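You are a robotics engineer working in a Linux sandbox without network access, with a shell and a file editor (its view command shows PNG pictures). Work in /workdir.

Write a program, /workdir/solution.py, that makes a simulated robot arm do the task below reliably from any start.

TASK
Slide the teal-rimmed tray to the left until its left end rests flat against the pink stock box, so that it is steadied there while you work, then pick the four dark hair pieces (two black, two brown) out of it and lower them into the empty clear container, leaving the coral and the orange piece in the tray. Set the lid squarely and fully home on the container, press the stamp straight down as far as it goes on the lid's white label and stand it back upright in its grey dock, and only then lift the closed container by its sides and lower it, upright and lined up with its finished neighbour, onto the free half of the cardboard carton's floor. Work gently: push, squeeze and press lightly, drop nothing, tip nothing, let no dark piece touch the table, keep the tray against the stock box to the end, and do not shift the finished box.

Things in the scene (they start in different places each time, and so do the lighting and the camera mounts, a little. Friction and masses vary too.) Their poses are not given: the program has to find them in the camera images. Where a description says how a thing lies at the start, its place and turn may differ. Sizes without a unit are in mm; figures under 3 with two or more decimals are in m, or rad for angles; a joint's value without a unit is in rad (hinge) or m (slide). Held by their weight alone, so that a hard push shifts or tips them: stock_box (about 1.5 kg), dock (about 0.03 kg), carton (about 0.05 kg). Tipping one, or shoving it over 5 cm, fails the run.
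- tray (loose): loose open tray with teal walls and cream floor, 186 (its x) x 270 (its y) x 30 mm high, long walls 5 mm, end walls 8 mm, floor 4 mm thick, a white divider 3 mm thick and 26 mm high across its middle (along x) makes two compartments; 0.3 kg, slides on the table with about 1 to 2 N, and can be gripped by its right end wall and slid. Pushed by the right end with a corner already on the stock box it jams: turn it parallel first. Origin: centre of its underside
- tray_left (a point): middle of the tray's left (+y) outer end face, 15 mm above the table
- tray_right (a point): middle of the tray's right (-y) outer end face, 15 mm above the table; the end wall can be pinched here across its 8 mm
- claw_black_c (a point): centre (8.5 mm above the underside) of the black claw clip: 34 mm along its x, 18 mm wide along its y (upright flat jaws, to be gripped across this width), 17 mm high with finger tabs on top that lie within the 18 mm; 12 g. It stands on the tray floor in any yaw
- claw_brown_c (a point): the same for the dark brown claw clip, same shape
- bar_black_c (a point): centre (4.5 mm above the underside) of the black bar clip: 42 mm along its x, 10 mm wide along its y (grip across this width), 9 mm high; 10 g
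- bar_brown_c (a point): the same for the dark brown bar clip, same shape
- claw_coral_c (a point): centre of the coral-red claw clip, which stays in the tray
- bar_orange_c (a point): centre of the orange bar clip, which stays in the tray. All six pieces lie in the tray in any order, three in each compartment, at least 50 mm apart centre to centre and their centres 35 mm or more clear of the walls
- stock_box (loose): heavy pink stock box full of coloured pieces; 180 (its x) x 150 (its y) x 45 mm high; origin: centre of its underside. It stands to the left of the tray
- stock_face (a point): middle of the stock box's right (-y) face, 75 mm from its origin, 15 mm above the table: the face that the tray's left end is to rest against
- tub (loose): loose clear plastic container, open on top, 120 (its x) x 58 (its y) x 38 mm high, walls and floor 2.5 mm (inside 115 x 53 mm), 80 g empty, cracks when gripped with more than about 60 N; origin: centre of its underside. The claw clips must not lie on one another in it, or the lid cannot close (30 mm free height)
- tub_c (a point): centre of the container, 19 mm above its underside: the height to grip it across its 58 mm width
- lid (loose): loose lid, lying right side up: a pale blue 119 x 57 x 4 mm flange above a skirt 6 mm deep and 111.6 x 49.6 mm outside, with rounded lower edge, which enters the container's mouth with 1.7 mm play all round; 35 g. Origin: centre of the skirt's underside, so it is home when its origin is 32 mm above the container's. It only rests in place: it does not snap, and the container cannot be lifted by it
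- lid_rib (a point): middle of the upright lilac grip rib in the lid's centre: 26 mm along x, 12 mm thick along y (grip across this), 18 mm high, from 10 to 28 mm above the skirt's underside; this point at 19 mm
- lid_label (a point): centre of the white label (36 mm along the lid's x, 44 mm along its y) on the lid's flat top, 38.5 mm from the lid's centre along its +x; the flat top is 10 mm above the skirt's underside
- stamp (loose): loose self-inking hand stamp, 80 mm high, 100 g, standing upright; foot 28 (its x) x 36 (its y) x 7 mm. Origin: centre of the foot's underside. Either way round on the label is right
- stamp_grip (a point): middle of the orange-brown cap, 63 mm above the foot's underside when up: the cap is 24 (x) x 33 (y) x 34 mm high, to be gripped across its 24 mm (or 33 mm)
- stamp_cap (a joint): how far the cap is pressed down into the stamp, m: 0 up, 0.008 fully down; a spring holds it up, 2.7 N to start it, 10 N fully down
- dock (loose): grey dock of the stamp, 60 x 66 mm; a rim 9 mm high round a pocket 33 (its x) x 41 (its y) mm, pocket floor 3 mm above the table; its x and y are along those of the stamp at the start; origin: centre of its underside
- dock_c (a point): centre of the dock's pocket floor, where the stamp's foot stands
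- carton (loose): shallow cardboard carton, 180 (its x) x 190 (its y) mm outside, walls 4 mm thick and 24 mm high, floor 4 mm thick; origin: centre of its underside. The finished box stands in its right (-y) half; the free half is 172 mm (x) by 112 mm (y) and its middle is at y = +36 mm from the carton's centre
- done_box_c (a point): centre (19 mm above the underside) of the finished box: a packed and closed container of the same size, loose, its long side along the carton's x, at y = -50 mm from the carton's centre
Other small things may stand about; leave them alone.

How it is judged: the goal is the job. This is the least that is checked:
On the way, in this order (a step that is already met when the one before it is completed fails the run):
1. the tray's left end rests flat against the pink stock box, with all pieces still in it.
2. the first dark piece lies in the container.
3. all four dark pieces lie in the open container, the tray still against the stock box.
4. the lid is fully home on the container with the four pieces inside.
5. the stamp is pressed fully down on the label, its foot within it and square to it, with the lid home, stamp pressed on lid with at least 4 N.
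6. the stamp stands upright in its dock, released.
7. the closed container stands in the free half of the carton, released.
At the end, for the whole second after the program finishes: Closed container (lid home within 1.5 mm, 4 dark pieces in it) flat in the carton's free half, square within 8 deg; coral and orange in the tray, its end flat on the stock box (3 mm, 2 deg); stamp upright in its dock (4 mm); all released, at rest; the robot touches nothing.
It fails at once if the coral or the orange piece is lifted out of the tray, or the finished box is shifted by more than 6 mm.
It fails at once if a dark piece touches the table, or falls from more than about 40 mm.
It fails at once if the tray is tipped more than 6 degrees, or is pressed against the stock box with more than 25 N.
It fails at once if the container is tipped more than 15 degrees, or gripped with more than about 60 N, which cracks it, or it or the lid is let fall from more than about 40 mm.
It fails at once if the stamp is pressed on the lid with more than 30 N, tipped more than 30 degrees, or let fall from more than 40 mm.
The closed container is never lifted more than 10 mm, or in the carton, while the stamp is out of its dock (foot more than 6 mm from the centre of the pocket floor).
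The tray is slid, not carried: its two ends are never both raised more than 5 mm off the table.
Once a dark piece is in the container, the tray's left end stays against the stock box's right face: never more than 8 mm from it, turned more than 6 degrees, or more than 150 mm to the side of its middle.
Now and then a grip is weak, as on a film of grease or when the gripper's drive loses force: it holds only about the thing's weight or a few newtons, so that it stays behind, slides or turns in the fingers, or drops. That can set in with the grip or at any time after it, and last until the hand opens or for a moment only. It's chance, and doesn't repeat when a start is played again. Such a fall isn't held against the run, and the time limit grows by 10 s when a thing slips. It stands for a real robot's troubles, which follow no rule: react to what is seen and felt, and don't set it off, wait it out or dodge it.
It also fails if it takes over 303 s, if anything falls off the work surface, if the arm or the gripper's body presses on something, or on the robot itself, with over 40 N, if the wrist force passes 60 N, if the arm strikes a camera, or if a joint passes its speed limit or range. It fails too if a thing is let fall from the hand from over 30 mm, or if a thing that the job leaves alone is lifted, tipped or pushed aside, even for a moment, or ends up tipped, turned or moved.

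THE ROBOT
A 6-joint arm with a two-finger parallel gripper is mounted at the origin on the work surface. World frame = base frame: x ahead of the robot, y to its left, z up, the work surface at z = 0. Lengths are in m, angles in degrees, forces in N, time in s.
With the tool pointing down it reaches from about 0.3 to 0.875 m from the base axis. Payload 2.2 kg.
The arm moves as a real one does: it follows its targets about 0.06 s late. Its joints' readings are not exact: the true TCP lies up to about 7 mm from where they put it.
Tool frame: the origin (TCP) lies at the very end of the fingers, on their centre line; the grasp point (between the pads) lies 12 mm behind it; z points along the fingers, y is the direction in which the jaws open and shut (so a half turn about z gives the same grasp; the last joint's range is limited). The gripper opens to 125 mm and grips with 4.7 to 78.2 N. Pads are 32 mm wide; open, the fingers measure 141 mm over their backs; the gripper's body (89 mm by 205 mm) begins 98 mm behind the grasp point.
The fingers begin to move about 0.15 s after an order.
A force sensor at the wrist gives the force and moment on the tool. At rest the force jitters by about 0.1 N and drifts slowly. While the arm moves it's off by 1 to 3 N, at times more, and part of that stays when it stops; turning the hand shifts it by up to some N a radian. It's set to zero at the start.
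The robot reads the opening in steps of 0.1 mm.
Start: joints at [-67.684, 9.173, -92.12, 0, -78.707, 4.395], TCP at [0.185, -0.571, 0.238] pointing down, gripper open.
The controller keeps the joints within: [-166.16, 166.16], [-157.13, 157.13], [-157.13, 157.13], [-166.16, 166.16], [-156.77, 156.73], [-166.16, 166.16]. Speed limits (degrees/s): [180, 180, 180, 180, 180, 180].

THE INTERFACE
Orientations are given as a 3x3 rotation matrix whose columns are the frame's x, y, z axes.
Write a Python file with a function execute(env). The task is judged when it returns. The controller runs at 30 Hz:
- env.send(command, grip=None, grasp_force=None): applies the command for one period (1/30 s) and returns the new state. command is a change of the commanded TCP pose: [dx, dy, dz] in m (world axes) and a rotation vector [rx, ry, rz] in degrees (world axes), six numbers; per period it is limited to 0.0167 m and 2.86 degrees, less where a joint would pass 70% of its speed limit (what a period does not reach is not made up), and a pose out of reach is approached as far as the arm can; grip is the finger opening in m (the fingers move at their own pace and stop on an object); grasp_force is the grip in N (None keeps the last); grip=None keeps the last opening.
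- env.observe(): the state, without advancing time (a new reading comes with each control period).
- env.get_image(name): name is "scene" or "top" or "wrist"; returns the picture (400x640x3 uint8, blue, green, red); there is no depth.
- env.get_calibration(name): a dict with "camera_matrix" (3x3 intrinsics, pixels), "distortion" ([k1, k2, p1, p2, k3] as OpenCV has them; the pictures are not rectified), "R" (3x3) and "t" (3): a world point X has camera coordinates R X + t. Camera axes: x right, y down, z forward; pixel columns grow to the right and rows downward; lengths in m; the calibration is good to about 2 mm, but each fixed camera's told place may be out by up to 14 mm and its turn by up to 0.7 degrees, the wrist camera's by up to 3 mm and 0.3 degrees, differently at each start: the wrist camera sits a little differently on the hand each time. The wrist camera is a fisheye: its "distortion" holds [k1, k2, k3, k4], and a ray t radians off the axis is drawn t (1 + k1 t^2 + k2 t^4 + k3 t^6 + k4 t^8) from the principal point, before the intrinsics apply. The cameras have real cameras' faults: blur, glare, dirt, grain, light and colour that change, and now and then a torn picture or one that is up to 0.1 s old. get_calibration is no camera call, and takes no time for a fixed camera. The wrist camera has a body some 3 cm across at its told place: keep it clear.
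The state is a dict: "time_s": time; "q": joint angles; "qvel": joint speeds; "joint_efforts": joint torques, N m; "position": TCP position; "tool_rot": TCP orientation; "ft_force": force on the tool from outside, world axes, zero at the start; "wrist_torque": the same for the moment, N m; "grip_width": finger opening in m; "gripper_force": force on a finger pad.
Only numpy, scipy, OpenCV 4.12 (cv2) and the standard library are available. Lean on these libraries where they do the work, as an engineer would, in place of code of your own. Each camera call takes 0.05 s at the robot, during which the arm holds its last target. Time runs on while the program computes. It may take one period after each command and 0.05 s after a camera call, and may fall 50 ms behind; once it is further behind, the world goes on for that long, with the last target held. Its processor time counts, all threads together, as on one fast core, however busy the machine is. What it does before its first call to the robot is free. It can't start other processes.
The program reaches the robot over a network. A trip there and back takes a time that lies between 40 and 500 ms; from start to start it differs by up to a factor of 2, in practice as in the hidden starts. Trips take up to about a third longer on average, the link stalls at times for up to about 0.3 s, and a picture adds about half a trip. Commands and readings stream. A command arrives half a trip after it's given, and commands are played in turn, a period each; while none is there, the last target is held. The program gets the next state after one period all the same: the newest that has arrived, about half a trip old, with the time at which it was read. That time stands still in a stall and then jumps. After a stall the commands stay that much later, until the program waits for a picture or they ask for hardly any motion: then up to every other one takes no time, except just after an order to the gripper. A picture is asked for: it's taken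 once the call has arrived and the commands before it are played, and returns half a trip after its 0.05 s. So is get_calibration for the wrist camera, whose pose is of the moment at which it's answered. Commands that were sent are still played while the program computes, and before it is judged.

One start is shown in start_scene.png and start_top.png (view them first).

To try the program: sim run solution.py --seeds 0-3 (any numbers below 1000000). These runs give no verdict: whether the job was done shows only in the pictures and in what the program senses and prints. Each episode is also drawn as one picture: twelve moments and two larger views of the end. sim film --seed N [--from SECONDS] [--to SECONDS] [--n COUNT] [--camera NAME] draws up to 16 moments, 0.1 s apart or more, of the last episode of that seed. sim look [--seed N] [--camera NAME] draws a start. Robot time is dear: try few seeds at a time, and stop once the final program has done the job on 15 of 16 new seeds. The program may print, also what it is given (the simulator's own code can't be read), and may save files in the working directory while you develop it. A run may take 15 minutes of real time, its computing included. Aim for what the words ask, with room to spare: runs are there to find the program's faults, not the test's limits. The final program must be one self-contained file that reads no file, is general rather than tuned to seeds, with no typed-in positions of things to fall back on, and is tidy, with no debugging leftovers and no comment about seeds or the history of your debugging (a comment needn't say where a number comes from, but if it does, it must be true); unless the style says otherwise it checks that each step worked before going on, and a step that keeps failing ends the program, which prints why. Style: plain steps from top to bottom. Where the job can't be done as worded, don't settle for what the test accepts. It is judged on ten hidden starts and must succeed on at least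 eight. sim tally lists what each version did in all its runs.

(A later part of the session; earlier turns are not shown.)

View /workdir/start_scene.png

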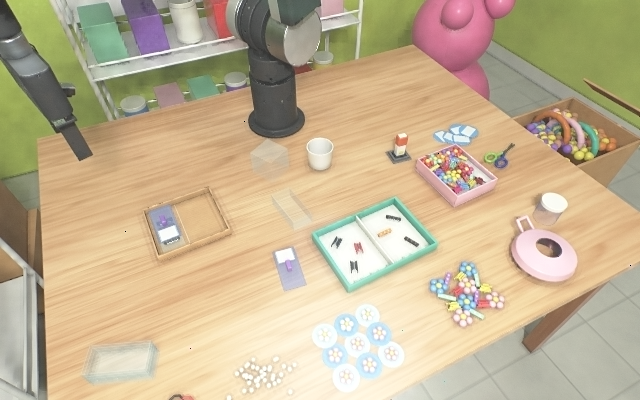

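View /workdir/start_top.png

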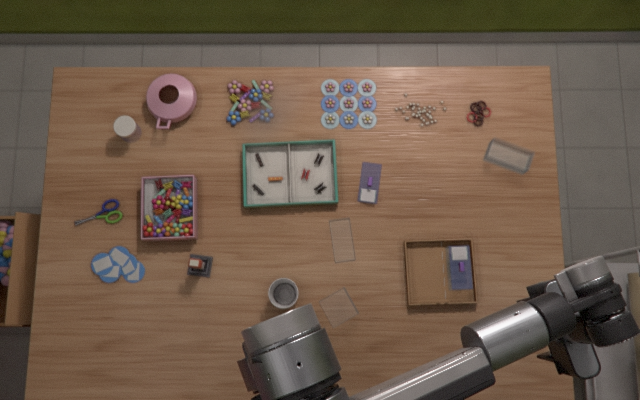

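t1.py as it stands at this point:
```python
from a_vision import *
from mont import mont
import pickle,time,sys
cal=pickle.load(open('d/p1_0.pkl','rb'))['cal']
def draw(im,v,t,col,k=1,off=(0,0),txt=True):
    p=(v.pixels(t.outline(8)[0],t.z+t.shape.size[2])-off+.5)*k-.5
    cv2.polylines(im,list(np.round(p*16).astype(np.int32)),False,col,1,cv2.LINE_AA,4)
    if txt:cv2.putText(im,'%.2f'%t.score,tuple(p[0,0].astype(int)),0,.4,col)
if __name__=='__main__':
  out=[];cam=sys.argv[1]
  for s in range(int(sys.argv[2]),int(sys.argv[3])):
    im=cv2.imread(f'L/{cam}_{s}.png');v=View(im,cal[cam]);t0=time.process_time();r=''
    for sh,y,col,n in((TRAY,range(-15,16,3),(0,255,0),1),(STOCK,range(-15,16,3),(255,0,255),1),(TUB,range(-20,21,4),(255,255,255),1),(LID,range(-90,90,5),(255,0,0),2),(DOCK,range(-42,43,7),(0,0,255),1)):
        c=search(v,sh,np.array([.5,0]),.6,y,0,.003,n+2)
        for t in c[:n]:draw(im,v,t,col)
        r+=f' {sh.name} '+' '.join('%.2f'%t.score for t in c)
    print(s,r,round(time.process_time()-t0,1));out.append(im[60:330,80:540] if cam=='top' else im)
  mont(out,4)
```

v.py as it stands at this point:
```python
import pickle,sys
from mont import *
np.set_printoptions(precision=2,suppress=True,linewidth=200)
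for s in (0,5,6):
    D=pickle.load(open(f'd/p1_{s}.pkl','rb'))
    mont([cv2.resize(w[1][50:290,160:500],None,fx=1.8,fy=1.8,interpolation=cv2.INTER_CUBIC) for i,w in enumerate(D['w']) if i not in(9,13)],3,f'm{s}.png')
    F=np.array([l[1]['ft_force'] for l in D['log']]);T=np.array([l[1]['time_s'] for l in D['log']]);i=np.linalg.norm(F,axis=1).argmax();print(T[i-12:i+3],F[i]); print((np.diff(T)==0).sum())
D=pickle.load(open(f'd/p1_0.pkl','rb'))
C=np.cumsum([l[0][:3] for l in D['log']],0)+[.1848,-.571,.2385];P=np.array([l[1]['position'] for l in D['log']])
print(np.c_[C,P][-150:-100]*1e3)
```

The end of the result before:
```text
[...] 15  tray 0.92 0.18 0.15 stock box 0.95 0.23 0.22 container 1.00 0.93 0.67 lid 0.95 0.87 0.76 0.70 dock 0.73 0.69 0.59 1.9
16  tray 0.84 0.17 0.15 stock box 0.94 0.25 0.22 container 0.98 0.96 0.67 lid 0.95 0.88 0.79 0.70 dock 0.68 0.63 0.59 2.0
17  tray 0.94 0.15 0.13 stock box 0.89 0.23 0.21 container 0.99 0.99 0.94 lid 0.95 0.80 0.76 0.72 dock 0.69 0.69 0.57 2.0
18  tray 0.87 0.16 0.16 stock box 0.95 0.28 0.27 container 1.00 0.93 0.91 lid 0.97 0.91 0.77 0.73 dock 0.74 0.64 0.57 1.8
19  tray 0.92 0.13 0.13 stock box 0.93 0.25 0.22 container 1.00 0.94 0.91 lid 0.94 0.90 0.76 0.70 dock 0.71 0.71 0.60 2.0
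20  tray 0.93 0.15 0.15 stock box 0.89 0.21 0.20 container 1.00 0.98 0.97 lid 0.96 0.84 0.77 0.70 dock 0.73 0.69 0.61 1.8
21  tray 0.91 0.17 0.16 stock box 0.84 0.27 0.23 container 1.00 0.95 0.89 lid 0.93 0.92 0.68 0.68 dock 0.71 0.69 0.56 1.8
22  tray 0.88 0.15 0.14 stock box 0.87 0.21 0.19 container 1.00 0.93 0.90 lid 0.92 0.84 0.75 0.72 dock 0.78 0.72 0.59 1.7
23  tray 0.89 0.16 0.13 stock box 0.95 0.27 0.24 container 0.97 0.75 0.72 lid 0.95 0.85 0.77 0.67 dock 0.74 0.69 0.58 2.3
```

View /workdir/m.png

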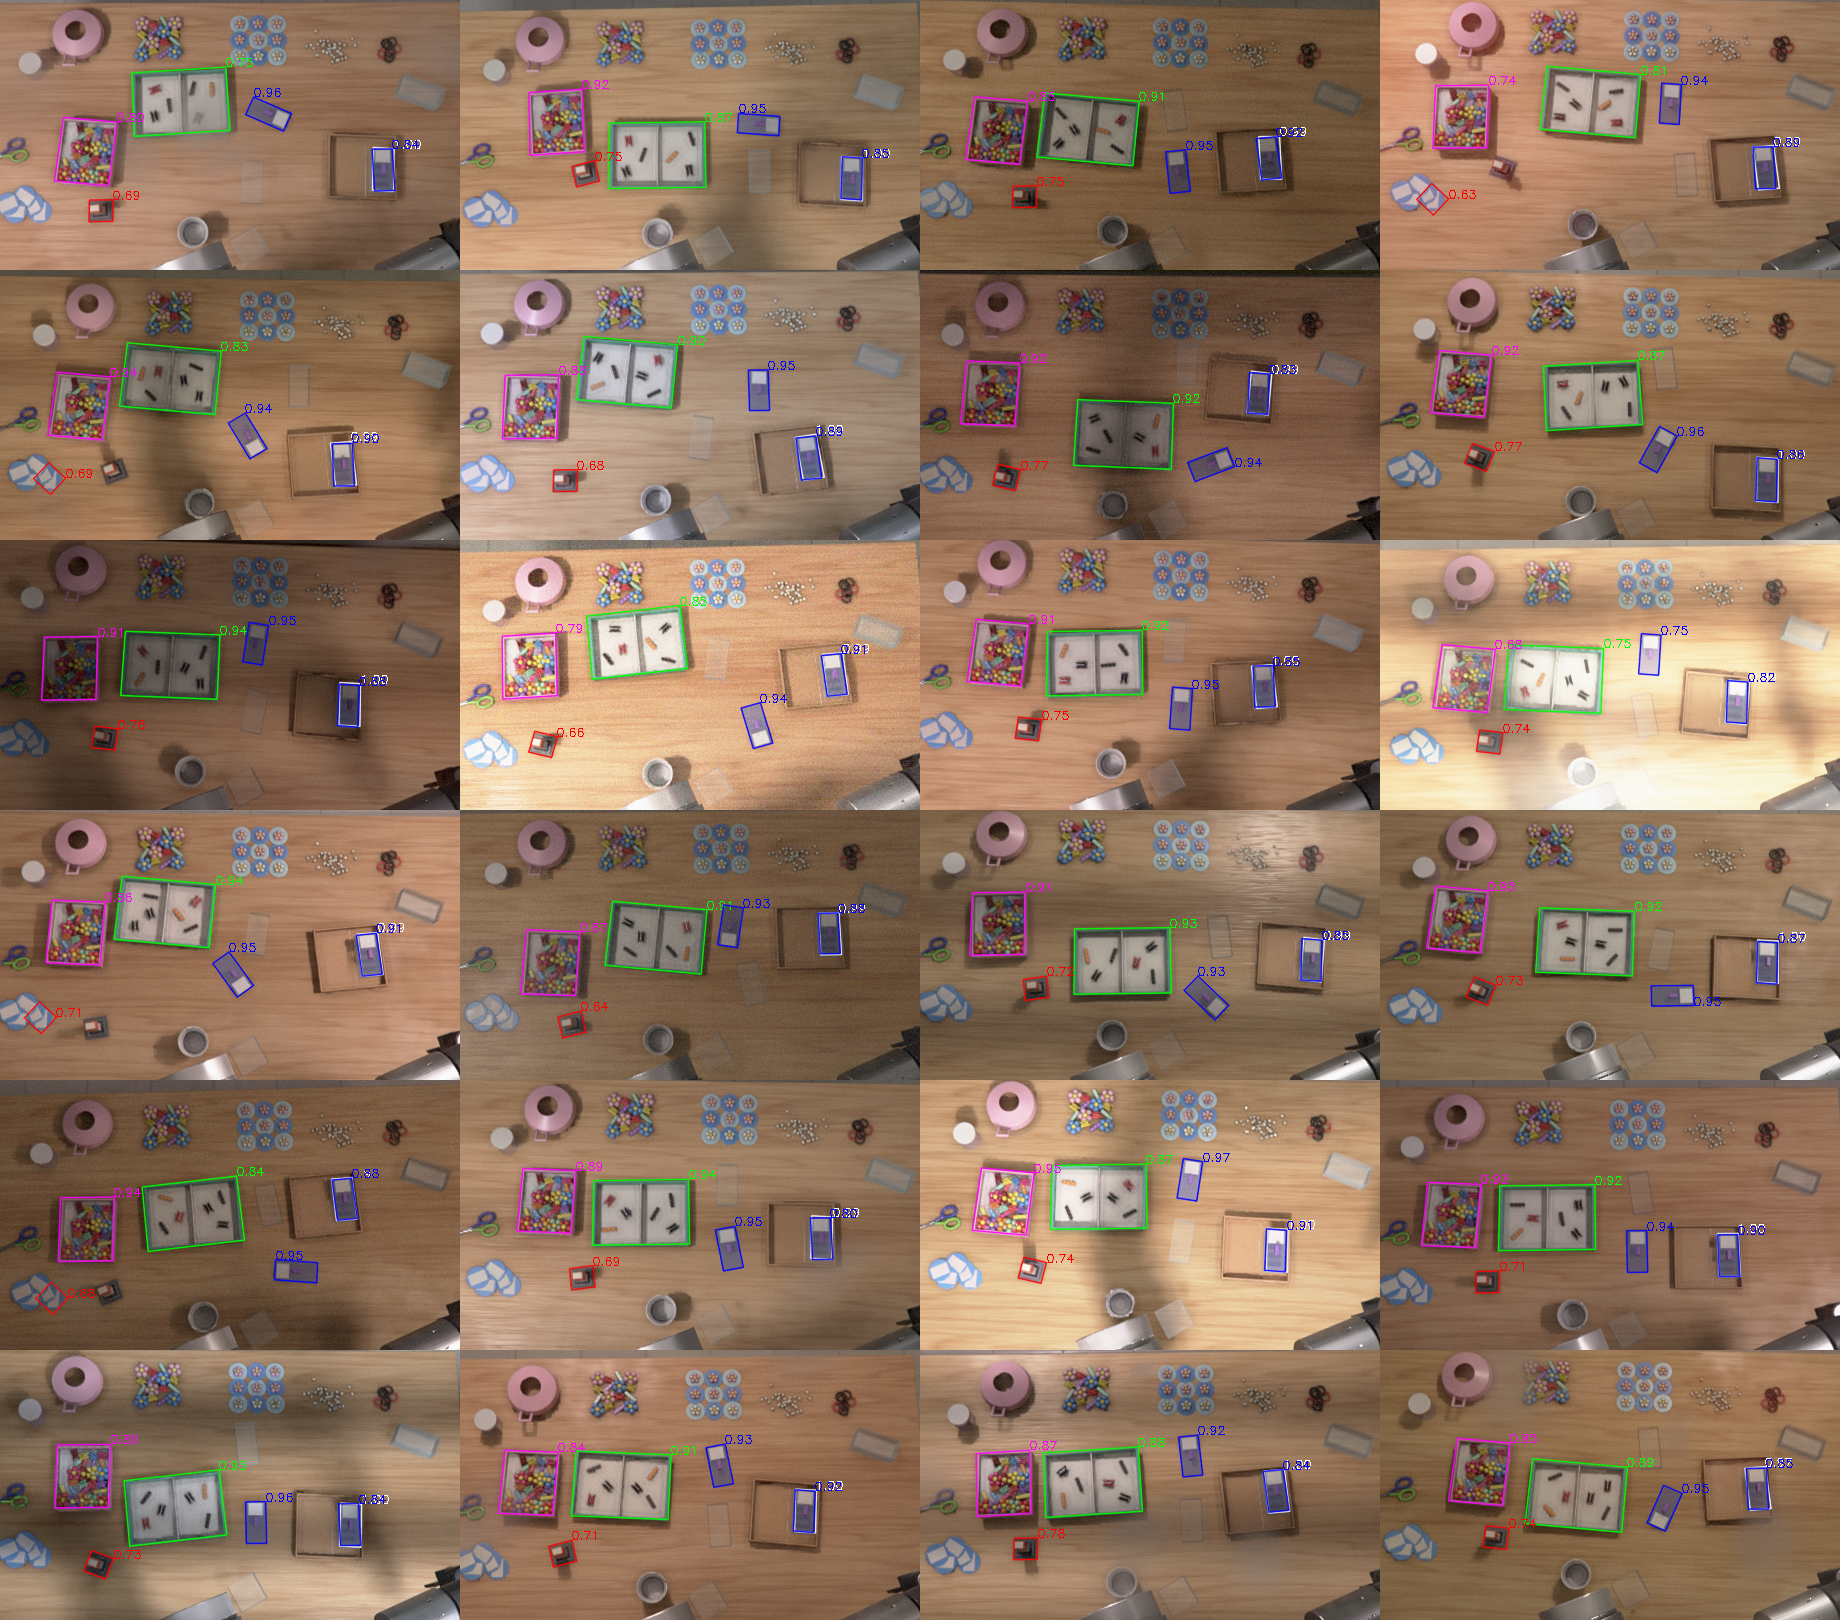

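```bash
cd /workdir; cat >> a_vision.py <<'E'


def measure(view, guess, radius, turn, height_doubt=10 * MM):
    """Where a thing is that lies within radius and +-turn of a guess."""
    size = max(guess.shape.size)
    cell = np.clip(size / 70, 1.0 * MM, 3.0 * MM)
    steps = int(np.ceil(turn / np.degrees(3 * cell / size)))
    yaws = guess.yaw + np.linspace(-turn, turn, 2 * steps + 1)
    return refine(view, search(view, guess.shape, guess.xy, radius, yaws, guess.z, cell)[0],
                  height_doubt)


def spot(view, colour, xy, z):
    """How clearly (-1 to 1) something of a colour stands out at a place."""
    ticks = np.linspace(-0.06, 0.06, 41)
    offsets = grid(ticks, ticks)
    values = np.ma.masked_invalid(view.sample(colour, xy + offsets, z))
    inner = values[np.linalg.norm(offsets, axis=-1) < 0.018].compressed()
    return np.tanh((np.percentile(inner, 92) - np.ma.median(values)) / 0.15) if inner.size else -1.0


def candidates(view, shape, turn, known=(), mark=None):
    """Likely places of a shape within the arm's reach, best first, clear of the known things.

    mark is the colour and height of a part that shows in the middle of the real one.
    """
    step = np.clip(0.55 / max(shape.size), 3, 7)
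    found = search(view, shape, np.array([0.45, 0.0]), 0.62, np.arange(-turn, turn + 1, step),
                   0.0, 3 * MM, count=8)
    found = [thing for thing in found if 0.29 < np.linalg.norm(thing.xy) < 0.86
             and all(other.distance(thing.xy) > 0.02 for other in known)]
    if mark:
        found = [replace(thing, score=thing.score + 0.4 * spot(view, mark[0], thing.xy, mark[1]))
                 for thing in found]
    return sorted(found, key=lambda thing: -thing.score)


def facing_label(view, lid):
    """The lid with its +x towards the label."""
    patch = grid(np.linspace(0.024, 0.053, 8), np.linspace(-0.018, 0.018, 8)) @ rot(lid.yaw).T
    ahead, behind = (np.ma.median(np.ma.masked_invalid(
        view.sample(WHITE, lid.xy + sign * patch, lid.z + LID.size[2]))) for sign in (1, -1))
    return replace(lid, yaw=wrap(lid.yaw + (180 if behind > ahead else 0)))
E
cat > t2.py <<'E'
from t1 import *
out=[];cam=sys.argv[1]
for s in range(int(sys.argv[2]),int(sys.argv[3])):
    im=cv2.imread(f'L/{cam}_{s}.png');v=View(im,cal[cam]);t0=time.process_time();r='';K=[]
    for sh,y,col,n,m in((TRAY,18,(0,255,0),1,None),(STOCK,18,(255,0,255),1,None),(LID,90,(255,0,0),2,(PINK,.025)),(DOCK,45,(0,0,255),1,(RED,.065)),(TUB,30,(255,255,255),1,None)):
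        c=candidates(v,sh,y,K,m);K+=c[:n]
        for t in c[:n]:draw(im,v,t,col)
        r+=f' {sh.name} '+' '.join('%.2f'%t.score for t in c[:n+1])
    print(s,r,round(time.process_time()-t0,1));out.append(im[100:310,110:500] if cam=='top' else im)
mont(out,5 if cam=='top' else 3,sys.argv[4])
E
cat > t3.py <<'E'
from t1 import *
np.set_printoptions(precision=1,suppress=True)
out=[]
for s in (0,5,6):
    D=pickle.load(open(f'd/p1_{s}.pkl','rb'))
    for i,(n,im,c,st,cur) in enumerate(D['w'][:13]):
        if i==9:continue
        v=View(im,c,True);v.log[262:]=np.nan
        sh,z,turn,o=dict(carton=(LID,.038,15,-.05),lid=(LID,.006,90,0),tub=(TUB,0,15,0),tray=(TRAY,0,10,0),stock=(STOCK,0,10,0),stamp=(DOCK,0,40,0))[n]
        t0=time.process_time();t=measure(v,Thing(sh,cur[:2]+[0,o],0,z),.05,turn);dt=time.process_time()-t0
        ctr=v.pixels(t.xy,z).astype(int);k=1.3 if n in('tray','stock') else 4 if n=='stamp' else 2.2;h=int(150/k);off=ctr-h
        big=cv2.resize(im[off[1]:off[1]+2*h,off[0]:off[0]+2*h],None,fx=k,fy=k,interpolation=cv2.INTER_CUBIC)
        draw(big,v,t,(0,0,255),k,off);x=''
        if sh==LID:x=measure(v,Thing(sh,cur[:2]+[0,o],0,.044-z),.05,turn);x=(x.score,x.z,facing_label(v,t).yaw)
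        if n=='stamp':
            u=measure(v,Thing(CAP_TOP,t.xy,t.yaw,.08+t.z),.01,90,.002);draw(big,v,u,(255,0,0),k,off);x=(u.xy*1e3,u.yaw,u.z,u.score)
        print(s,n,cur[2:],t.xy*1e3,'yaw %.1f z %.1f sc %.2f t %.2f'%(t.yaw,t.z*1e3,t.score,dt),x);out.append(big)
mont(out,6,'m3.png')
E
python3 t2.py top 0 40 m.png > o1 & python3 t2.py scene 0 8 m2.png >o2 & python3 t3.py; wait; cat o1 o2
```

View /workdir/m.png

View /workdir/m3.png

```text
0 carton [  0.1 -90. ] [ 437.5 -473.9] yaw -1.6 z 40.7 sc 0.53 t 0.06 (np.float64(0.21758843637265574), np.float64(0.001380370327929487), np.float64(-1.6239245189246674))
0 carton [0.1 0. ] [ 465.4 -477. ] yaw -1.1 z 35.8 sc 0.31 t 0.07 (np.float64(0.34758944442306744), np.float64(0.01676643692377299), np.float64(178.90366846367283))
0 lid [0.1 0. ] [ 599.9 -165.9] yaw 67.6 z 2.2 sc 0.79 t 0.14 (np.float64(0.21647237084697984), np.float64(0.04211273124080971), np.float64(-112.40453157821537))
0 tub [0.1 0. ] [ 463.4 -119. ] yaw 0.7 z 3.1 sc 0.40 t 0.05 
0 tub [  0.1 -90. ] [ 417.3 -130.7] yaw -2.1 z 1.6 sc 0.31 t 0.06 
0 tub [ 0.1 70. ] [ 413.9 -119.5] yaw -2.2 z 1.9 sc 0.80 t 0.06 
0 tub [0.1 0. ] [ 400.5 -118.5] yaw -2.4 z -4.5 sc 0.55 t 0.05 
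0 tray [0.1 0. ] [629.2  82.8] yaw 3.4 z -4.4 sc 0.49 t 0.04 
0 tray [0.1 0. ] [628.8  82.8] yaw 3.4 z -5.0 sc 0.55 t 0.05 
0 stock [0.1 0. ] [500.2 332.1] yaw -3.4 z 0.8 sc 0.56 t 0.04 
0 stamp [0.1 0. ] [316.  299.9] yaw 5.8 z -3.5 sc 0.20 t 0.09 (array([322.7, 299.9]), np.float64(7.02689569653611), np.float64(0.07466605182105142), np.float64(0.4526826416452726))
0 stamp [ 0.1 90. ] [325.8 295.9] yaw 6.4 z -8.4 sc 0.48 t 0.09 (array([326.9, 296. ]), np.float64(7.034862168596995), np.float64(0.07036422414592518), np.float64(0.9239024917284648))
5 carton [  0.1 -90. ] [ 379.3 -381.5] yaw 6.6 z 36.8 sc 0.99 t 0.03 (np.float64(0.24653097024808326), np.float64(0.015292206885240646), np.float64(6.624780491971222))
5 carton [0.1 0. ] [ 382.3 -379.9] yaw 6.3 z 37.9 sc 0.96 t 0.03 (np.float64(0.9578091681003571), np.float64(0.03484539680457506), np.float64(6.333369396101148))
5 lid [0.1 0. ] [ 579.7 -252.2] yaw -1.8 z -0.3 sc 0.98 t 0.08 (np.float64(0.2261247287193934), np.float64(0.04092287853310987), np.float64(-1.8022861582622909))
5 tub [0.1 0. ] [457.6 -84.7] yaw -7.5 z -2.1 sc 0.44 t 0.05 
5 tub [  0.1 -90. ] [439.5 -83.7] yaw -7.3 z -3.7 sc 0.88 t 0.05 
5 tub [ 0.1 70. ] [440.9 -81.2] yaw -7.0 z -3.5 sc 0.99 t 0.05 
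5 tub [0.1 0. ] [441.  -83.6] yaw -7.8 z -4.6 sc 0.91 t 0.06 
5 tray [0.1 0. ] [629.4 124.3] yaw -4.8 z -6.7 sc 0.76 t 0.05 
5 tray [0.1 0. ] [629.4 125.2] yaw -4.8 z -7.3 sc 0.72 t 0.04 
5 stock [0.1 0. ] [527.2 389.7] yaw -1.6 z 0.0 sc 0.83 t 0.04 
5 stamp [0.1 0. ] [321.9 297.3] yaw 0.4 z -9.2 sc 0.66 t 0.07 (array([321. , 297.3]), np.float64(0.8338799748341392), np.float64(0.06698980997044988), np.float64(0.9525261620680492))
5 stamp [ 0.1 90. ] [322.7 298.1] yaw 0.8 z -7.7 sc 0.78 t 0.07 (array([323.9, 298.3]), np.float64(1.2582677539314122), np.float64(0.06955854089050272), np.float64(0.9670349558194478))
6 carton [  0.1 -90. ] [ 581.7 -359.4] yaw -3.9 z 42.0 sc 0.99 t 0.03 (np.float64(0.238885502020518), np.float64(0.028245043051424414), np.float64(-3.9280624109694884))
6 carton [0.1 0. ] [ 581.  -360.7] yaw -3.8 z 40.0 sc 0.90 t 0.05 (np.float64(0.8382738972267909), np.float64(0.030757721225508843), np.float64(-3.8075063409799554))
6 lid [0.1 0. ] [ 381.  -227.1] yaw -69.0 z 4.0 sc 0.80 t 0.08 (np.float64(0.18611145795633396), np.float64(0.03369078972049258), np.float64(-68.97378415299522))
6 tub [0.1 0. ] [ 699.7 -161.1] yaw -0.3 z -1.7 sc 0.36 t 0.04 
6 tub [  0.1 -90. ] [ 668.6 -158.8] yaw -2.1 z -1.0 sc 0.91 t 0.03 
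6 tub [ 0.1 70. ] [ 668.8 -160.9] yaw -2.1 z -1.7 sc 0.89 t 0.04 
6 tub [0.1 0. ] [ 666.2 -160.1] yaw -2.9 z -5.1 sc 0.49 t 0.04 
6 tray [0.1 0. ] [458.6  16.1] yaw -1.1 z -4.3 sc 0.72 t 0.03 
6 tray [0.1 0. ] [458.8  15.6] yaw -1.1 z -4.2 sc 0.77 t 0.03 
6 stock [0.1 0. ] [601.8 388.4] yaw 0.1 z -1.2 sc 0.31 t 0.04 
6 stamp [0.1 0. ] [334.3 342.7] yaw -11.4 z -4.1 sc 0.53 t 0.07 (array([333.7, 343. ]), np.float64(-11.195002488500707), np.float64(0.0727904593898776), np.float64(0.7595224678516388))
6 stamp [ 0.1 90. ] [337.1 341.7] yaw -10.8 z -4.8 sc 0.58 t 0.08 (array([338.1, 341.6]), np.float64(-11.597036570491415), np.float64(0.07155678806152617), np.float64(0.7873607178529104))
0  tray 0.77 0.21 stock box 0.81 0.20 lid 1.35 1.28 0.96 dock 1.07 0.78 container 0.82 0.50 3.0
1  tray 0.90 0.15 stock box 0.91 0.24 lid 1.34 1.27 0.92 dock 1.07 0.70 container 0.99 0.52 2.8
2  tray 0.85 0.17 stock box 0.86 0.25 lid 1.33 1.31 0.95 dock 1.15 0.78 container 0.83 0.54 3.4
3  tray 0.84 0.20 stock box 0.74 0.26 lid 1.34 1.28 0.91 dock 0.96 0.74 container 0.83 0.49 2.9
4  tray 0.85 0.14 stock box 0.95 0.22 lid 1.33 1.28 0.95 dock 1.08 0.69 container 0.97 0.56 3.1
5  tray 0.89 0.20 stock box 0.88 0.18 lid 1.34 1.28 0.95 dock 1.01 0.62 container 0.82 0.52 3.0
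6  tray 0.92 0.18 stock box 0.94 0.32 lid 1.33 1.23 0.98 dock 1.15 0.73 container 0.92 0.50 3.2
7  tray 0.89 0.22 stock box 0.92 0.15 lid 1.35 1.30 0.93 dock 1.13 0.72 container 0.88 0.58 3.4
8  tray 0.95 0.17 stock box 0.88 0.17 lid 1.34 1.29 1.01 dock 1.14 0.72 container 0.90 0.49 3.2
9  tray 0.90 0.17 stock box 0.78 0.25 lid 1.32 1.28 0.94 dock 1.03 0.77 container 0.89 0.55 3.0
10  tray 0.90 0.20 stock box 0.91 0.22 lid 1.35 1.29 0.86 dock 1.13 0.72 container 0.94 0.48 2.8
11  tray 0.76 0.12 stock box 0.68 0.28 lid 1.21 1.11 0.88 dock 0.88 0.70 container 0.58 0.51 2.4
12  tray 0.93 0.15 stock box 0.87 0.20 lid 1.34 1.29 0.98 dock 1.01 0.72 container 0.94 2.4
13  tray 0.91 0.15 stock box 0.67 0.25 lid 1.34 1.27 0.95 dock 0.88 0.77 container 0.95 0.56 2.3
14  tray 0.90 0.17 stock box 0.92 0.16 lid 1.30 1.22 0.83 dock 1.09 0.72 container 0.72 0.48 2.5
15  tray 0.92 0.18 stock box 0.95 0.22 lid 1.35 1.27 0.95 dock 1.10 0.71 container 0.94 0.57 2.6
16  tray 0.87 0.17 stock box 0.93 0.23 lid 1.33 1.29 0.93 dock 1.01 0.71 container 0.97 0.52 2.5
17  tray 0.96 0.17 stock box 0.89 0.21 lid 1.36 1.20 0.96 dock 1.07 0.71 container 0.95 0.47 2.4
18  tray 0.83 0.17 stock box 0.95 0.28 lid 1.34 1.28 0.95 dock 1.12 0.65 container 0.95 0.55 2.8
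19  tray 0.94 0.16 stock box 0.94 0.25 lid 1.33 1.26 0.97 dock 1.04 0.77 container 0.90 0.53 2.9
20  tray 0.93 0.16 stock box 0.89 0.22 lid 1.35 1.24 0.97 dock 1.07 0.76 container 0.99 0.49 2.6
21  tray 0.92 0.17 stock box 0.83 0.19 lid 1.31 1.27 0.94 dock 1.07 0.72 container 0.87 0.46 2.7
22  tray 0.85 0.15 stock box 0.87 0.19 lid 1.31 1.19 0.94 dock 1.15 0.77 container 0.89 0.48 2.7
23  tray 0.84 0.17 stock box 0.96 0.24 lid 1.35 1.23 0.87 dock 1.09 0.73 container 0.72 0.50 2.7
24  tray 0.89 0.18 stock box 0.88 0.22 lid 1.35 1.29 0.97 dock 1.11 0.68 container 0.94 0.56 2.6
25  tray 0.81 0.17 stock box 0.80 0.21 lid 1.32 1.24 0.94 dock 1.12 0.75 container 0.78 0.53 2.4
26  tray 0.87 0.16 stock box 0.95 0.19 lid 1.36 1.24 0.96 dock 1.07 0.70 container 0.99 0.57 2.5
27  tray 0.86 0.18 stock box 0.95 0.18 lid 1.34 1.29 0.97 dock 1.03 0.72 container 0.91 0.54 2.4
28  tray 0.83 0.16 stock box 0.94 0.21 lid 1.34 1.16 0.85 dock 1.05 0.71 container 0.60 0.58 2.5
29  tray 0.93 0.15 stock box 0.81 0.17 lid 1.33 1.23 0.92 dock 1.01 0.69 container 0.92 0.51 2.4
30  tray 0.95 0.16 stock box 0.94 0.18 lid 1.34 1.23 0.96 dock 1.10 0.71 container 0.95 0.53 2.4
31  tray 0.88 0.14 stock box 0.85 0.32 lid 1.32 1.30 0.94 dock 1.05 0.67 container 0.97 0.61 2.4
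32  tray 0.91 0.18 stock box 0.76 0.16 lid 1.32 1.24 0.95 dock 0.78 0.44 container 0.94 2.5
33  tray 0.90 0.16 stock box 0.92 0.16 lid 1.35 1.25 0.84 dock 1.14 0.71 container 0.95 0.56 2.4
34  tray 0.89 0.15 stock box 0.95 0.19 lid 1.32 1.32 0.94 dock 1.13 0.72 container 0.92 0.55 2.6
35  tray 0.90 0.19 stock box 0.92 0.21 lid 1.32 1.15 0.98 dock 1.10 0.77 container 0.90 0.50 2.6
36  tray 0.85 0.14 stock box 0.95 0.21 lid 1.31 1.30 0.96 dock 1.11 0.69 container 0.86 0.48 2.8
37  tray 0.84 0.21 stock box 0.71 0.30 lid 1.34 1.28 0.93 dock 0.81 0.77 container 0.46 0.44 2.5
38  tray 0.90 0.18 stock box 0.94 0.19 lid 1.36 1.30 0.97 dock 1.15 0.72 container 0.56 0.55 2.5
39  tray 0.77 0.17 stock box 0.93 0.20 lid 1.23 1.18 0.96 dock 1.11 0.72 container 0.83 0.49 2.4
0  tray 0.71 0.15 stock box 0.55 0.19 lid 1.23 0.96 0.90 dock 0.76 0.71 container 0.55 0.53 3.4
1  tray 0.65 0.14 stock box 0.70 0.21 lid 1.21 0.98 0.95 dock 0.88 0.80 container 0.97 0.73 3.7
2  tray 0.63 0.18 stock box 0.71 0.26 lid 1.18 1.01 0.99 dock 0.83 0.81 container 0.59 0.49 3.2
3  tray 0.62 0.17 stock box 0.82 0.39 lid 1.12 1.04 0.98 dock 0.78 0.67 container 0.68 2.8
4  tray 0.76 0.14 stock box 0.75 0.23 lid 1.04 0.97 0.83 dock 0.92 0.73 container 0.93 0.63 3.0
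5  tray 0.73 0.19 stock box 0.69 0.30 lid 1.20 0.96 0.96 dock 0.85 0.77 container 0.54 0.50 3.0
6  tray 0.67 0.14 stock box 0.71 0.17 lid 0.96 0.93 0.87 dock 0.84 0.78 container 0.98 0.54 3.1
7  tray 0.76 0.12 stock box 0.55 0.20 lid 1.15 0.98 0.96 dock 0.85 0.84 container 0.97 0.74 3.2
```

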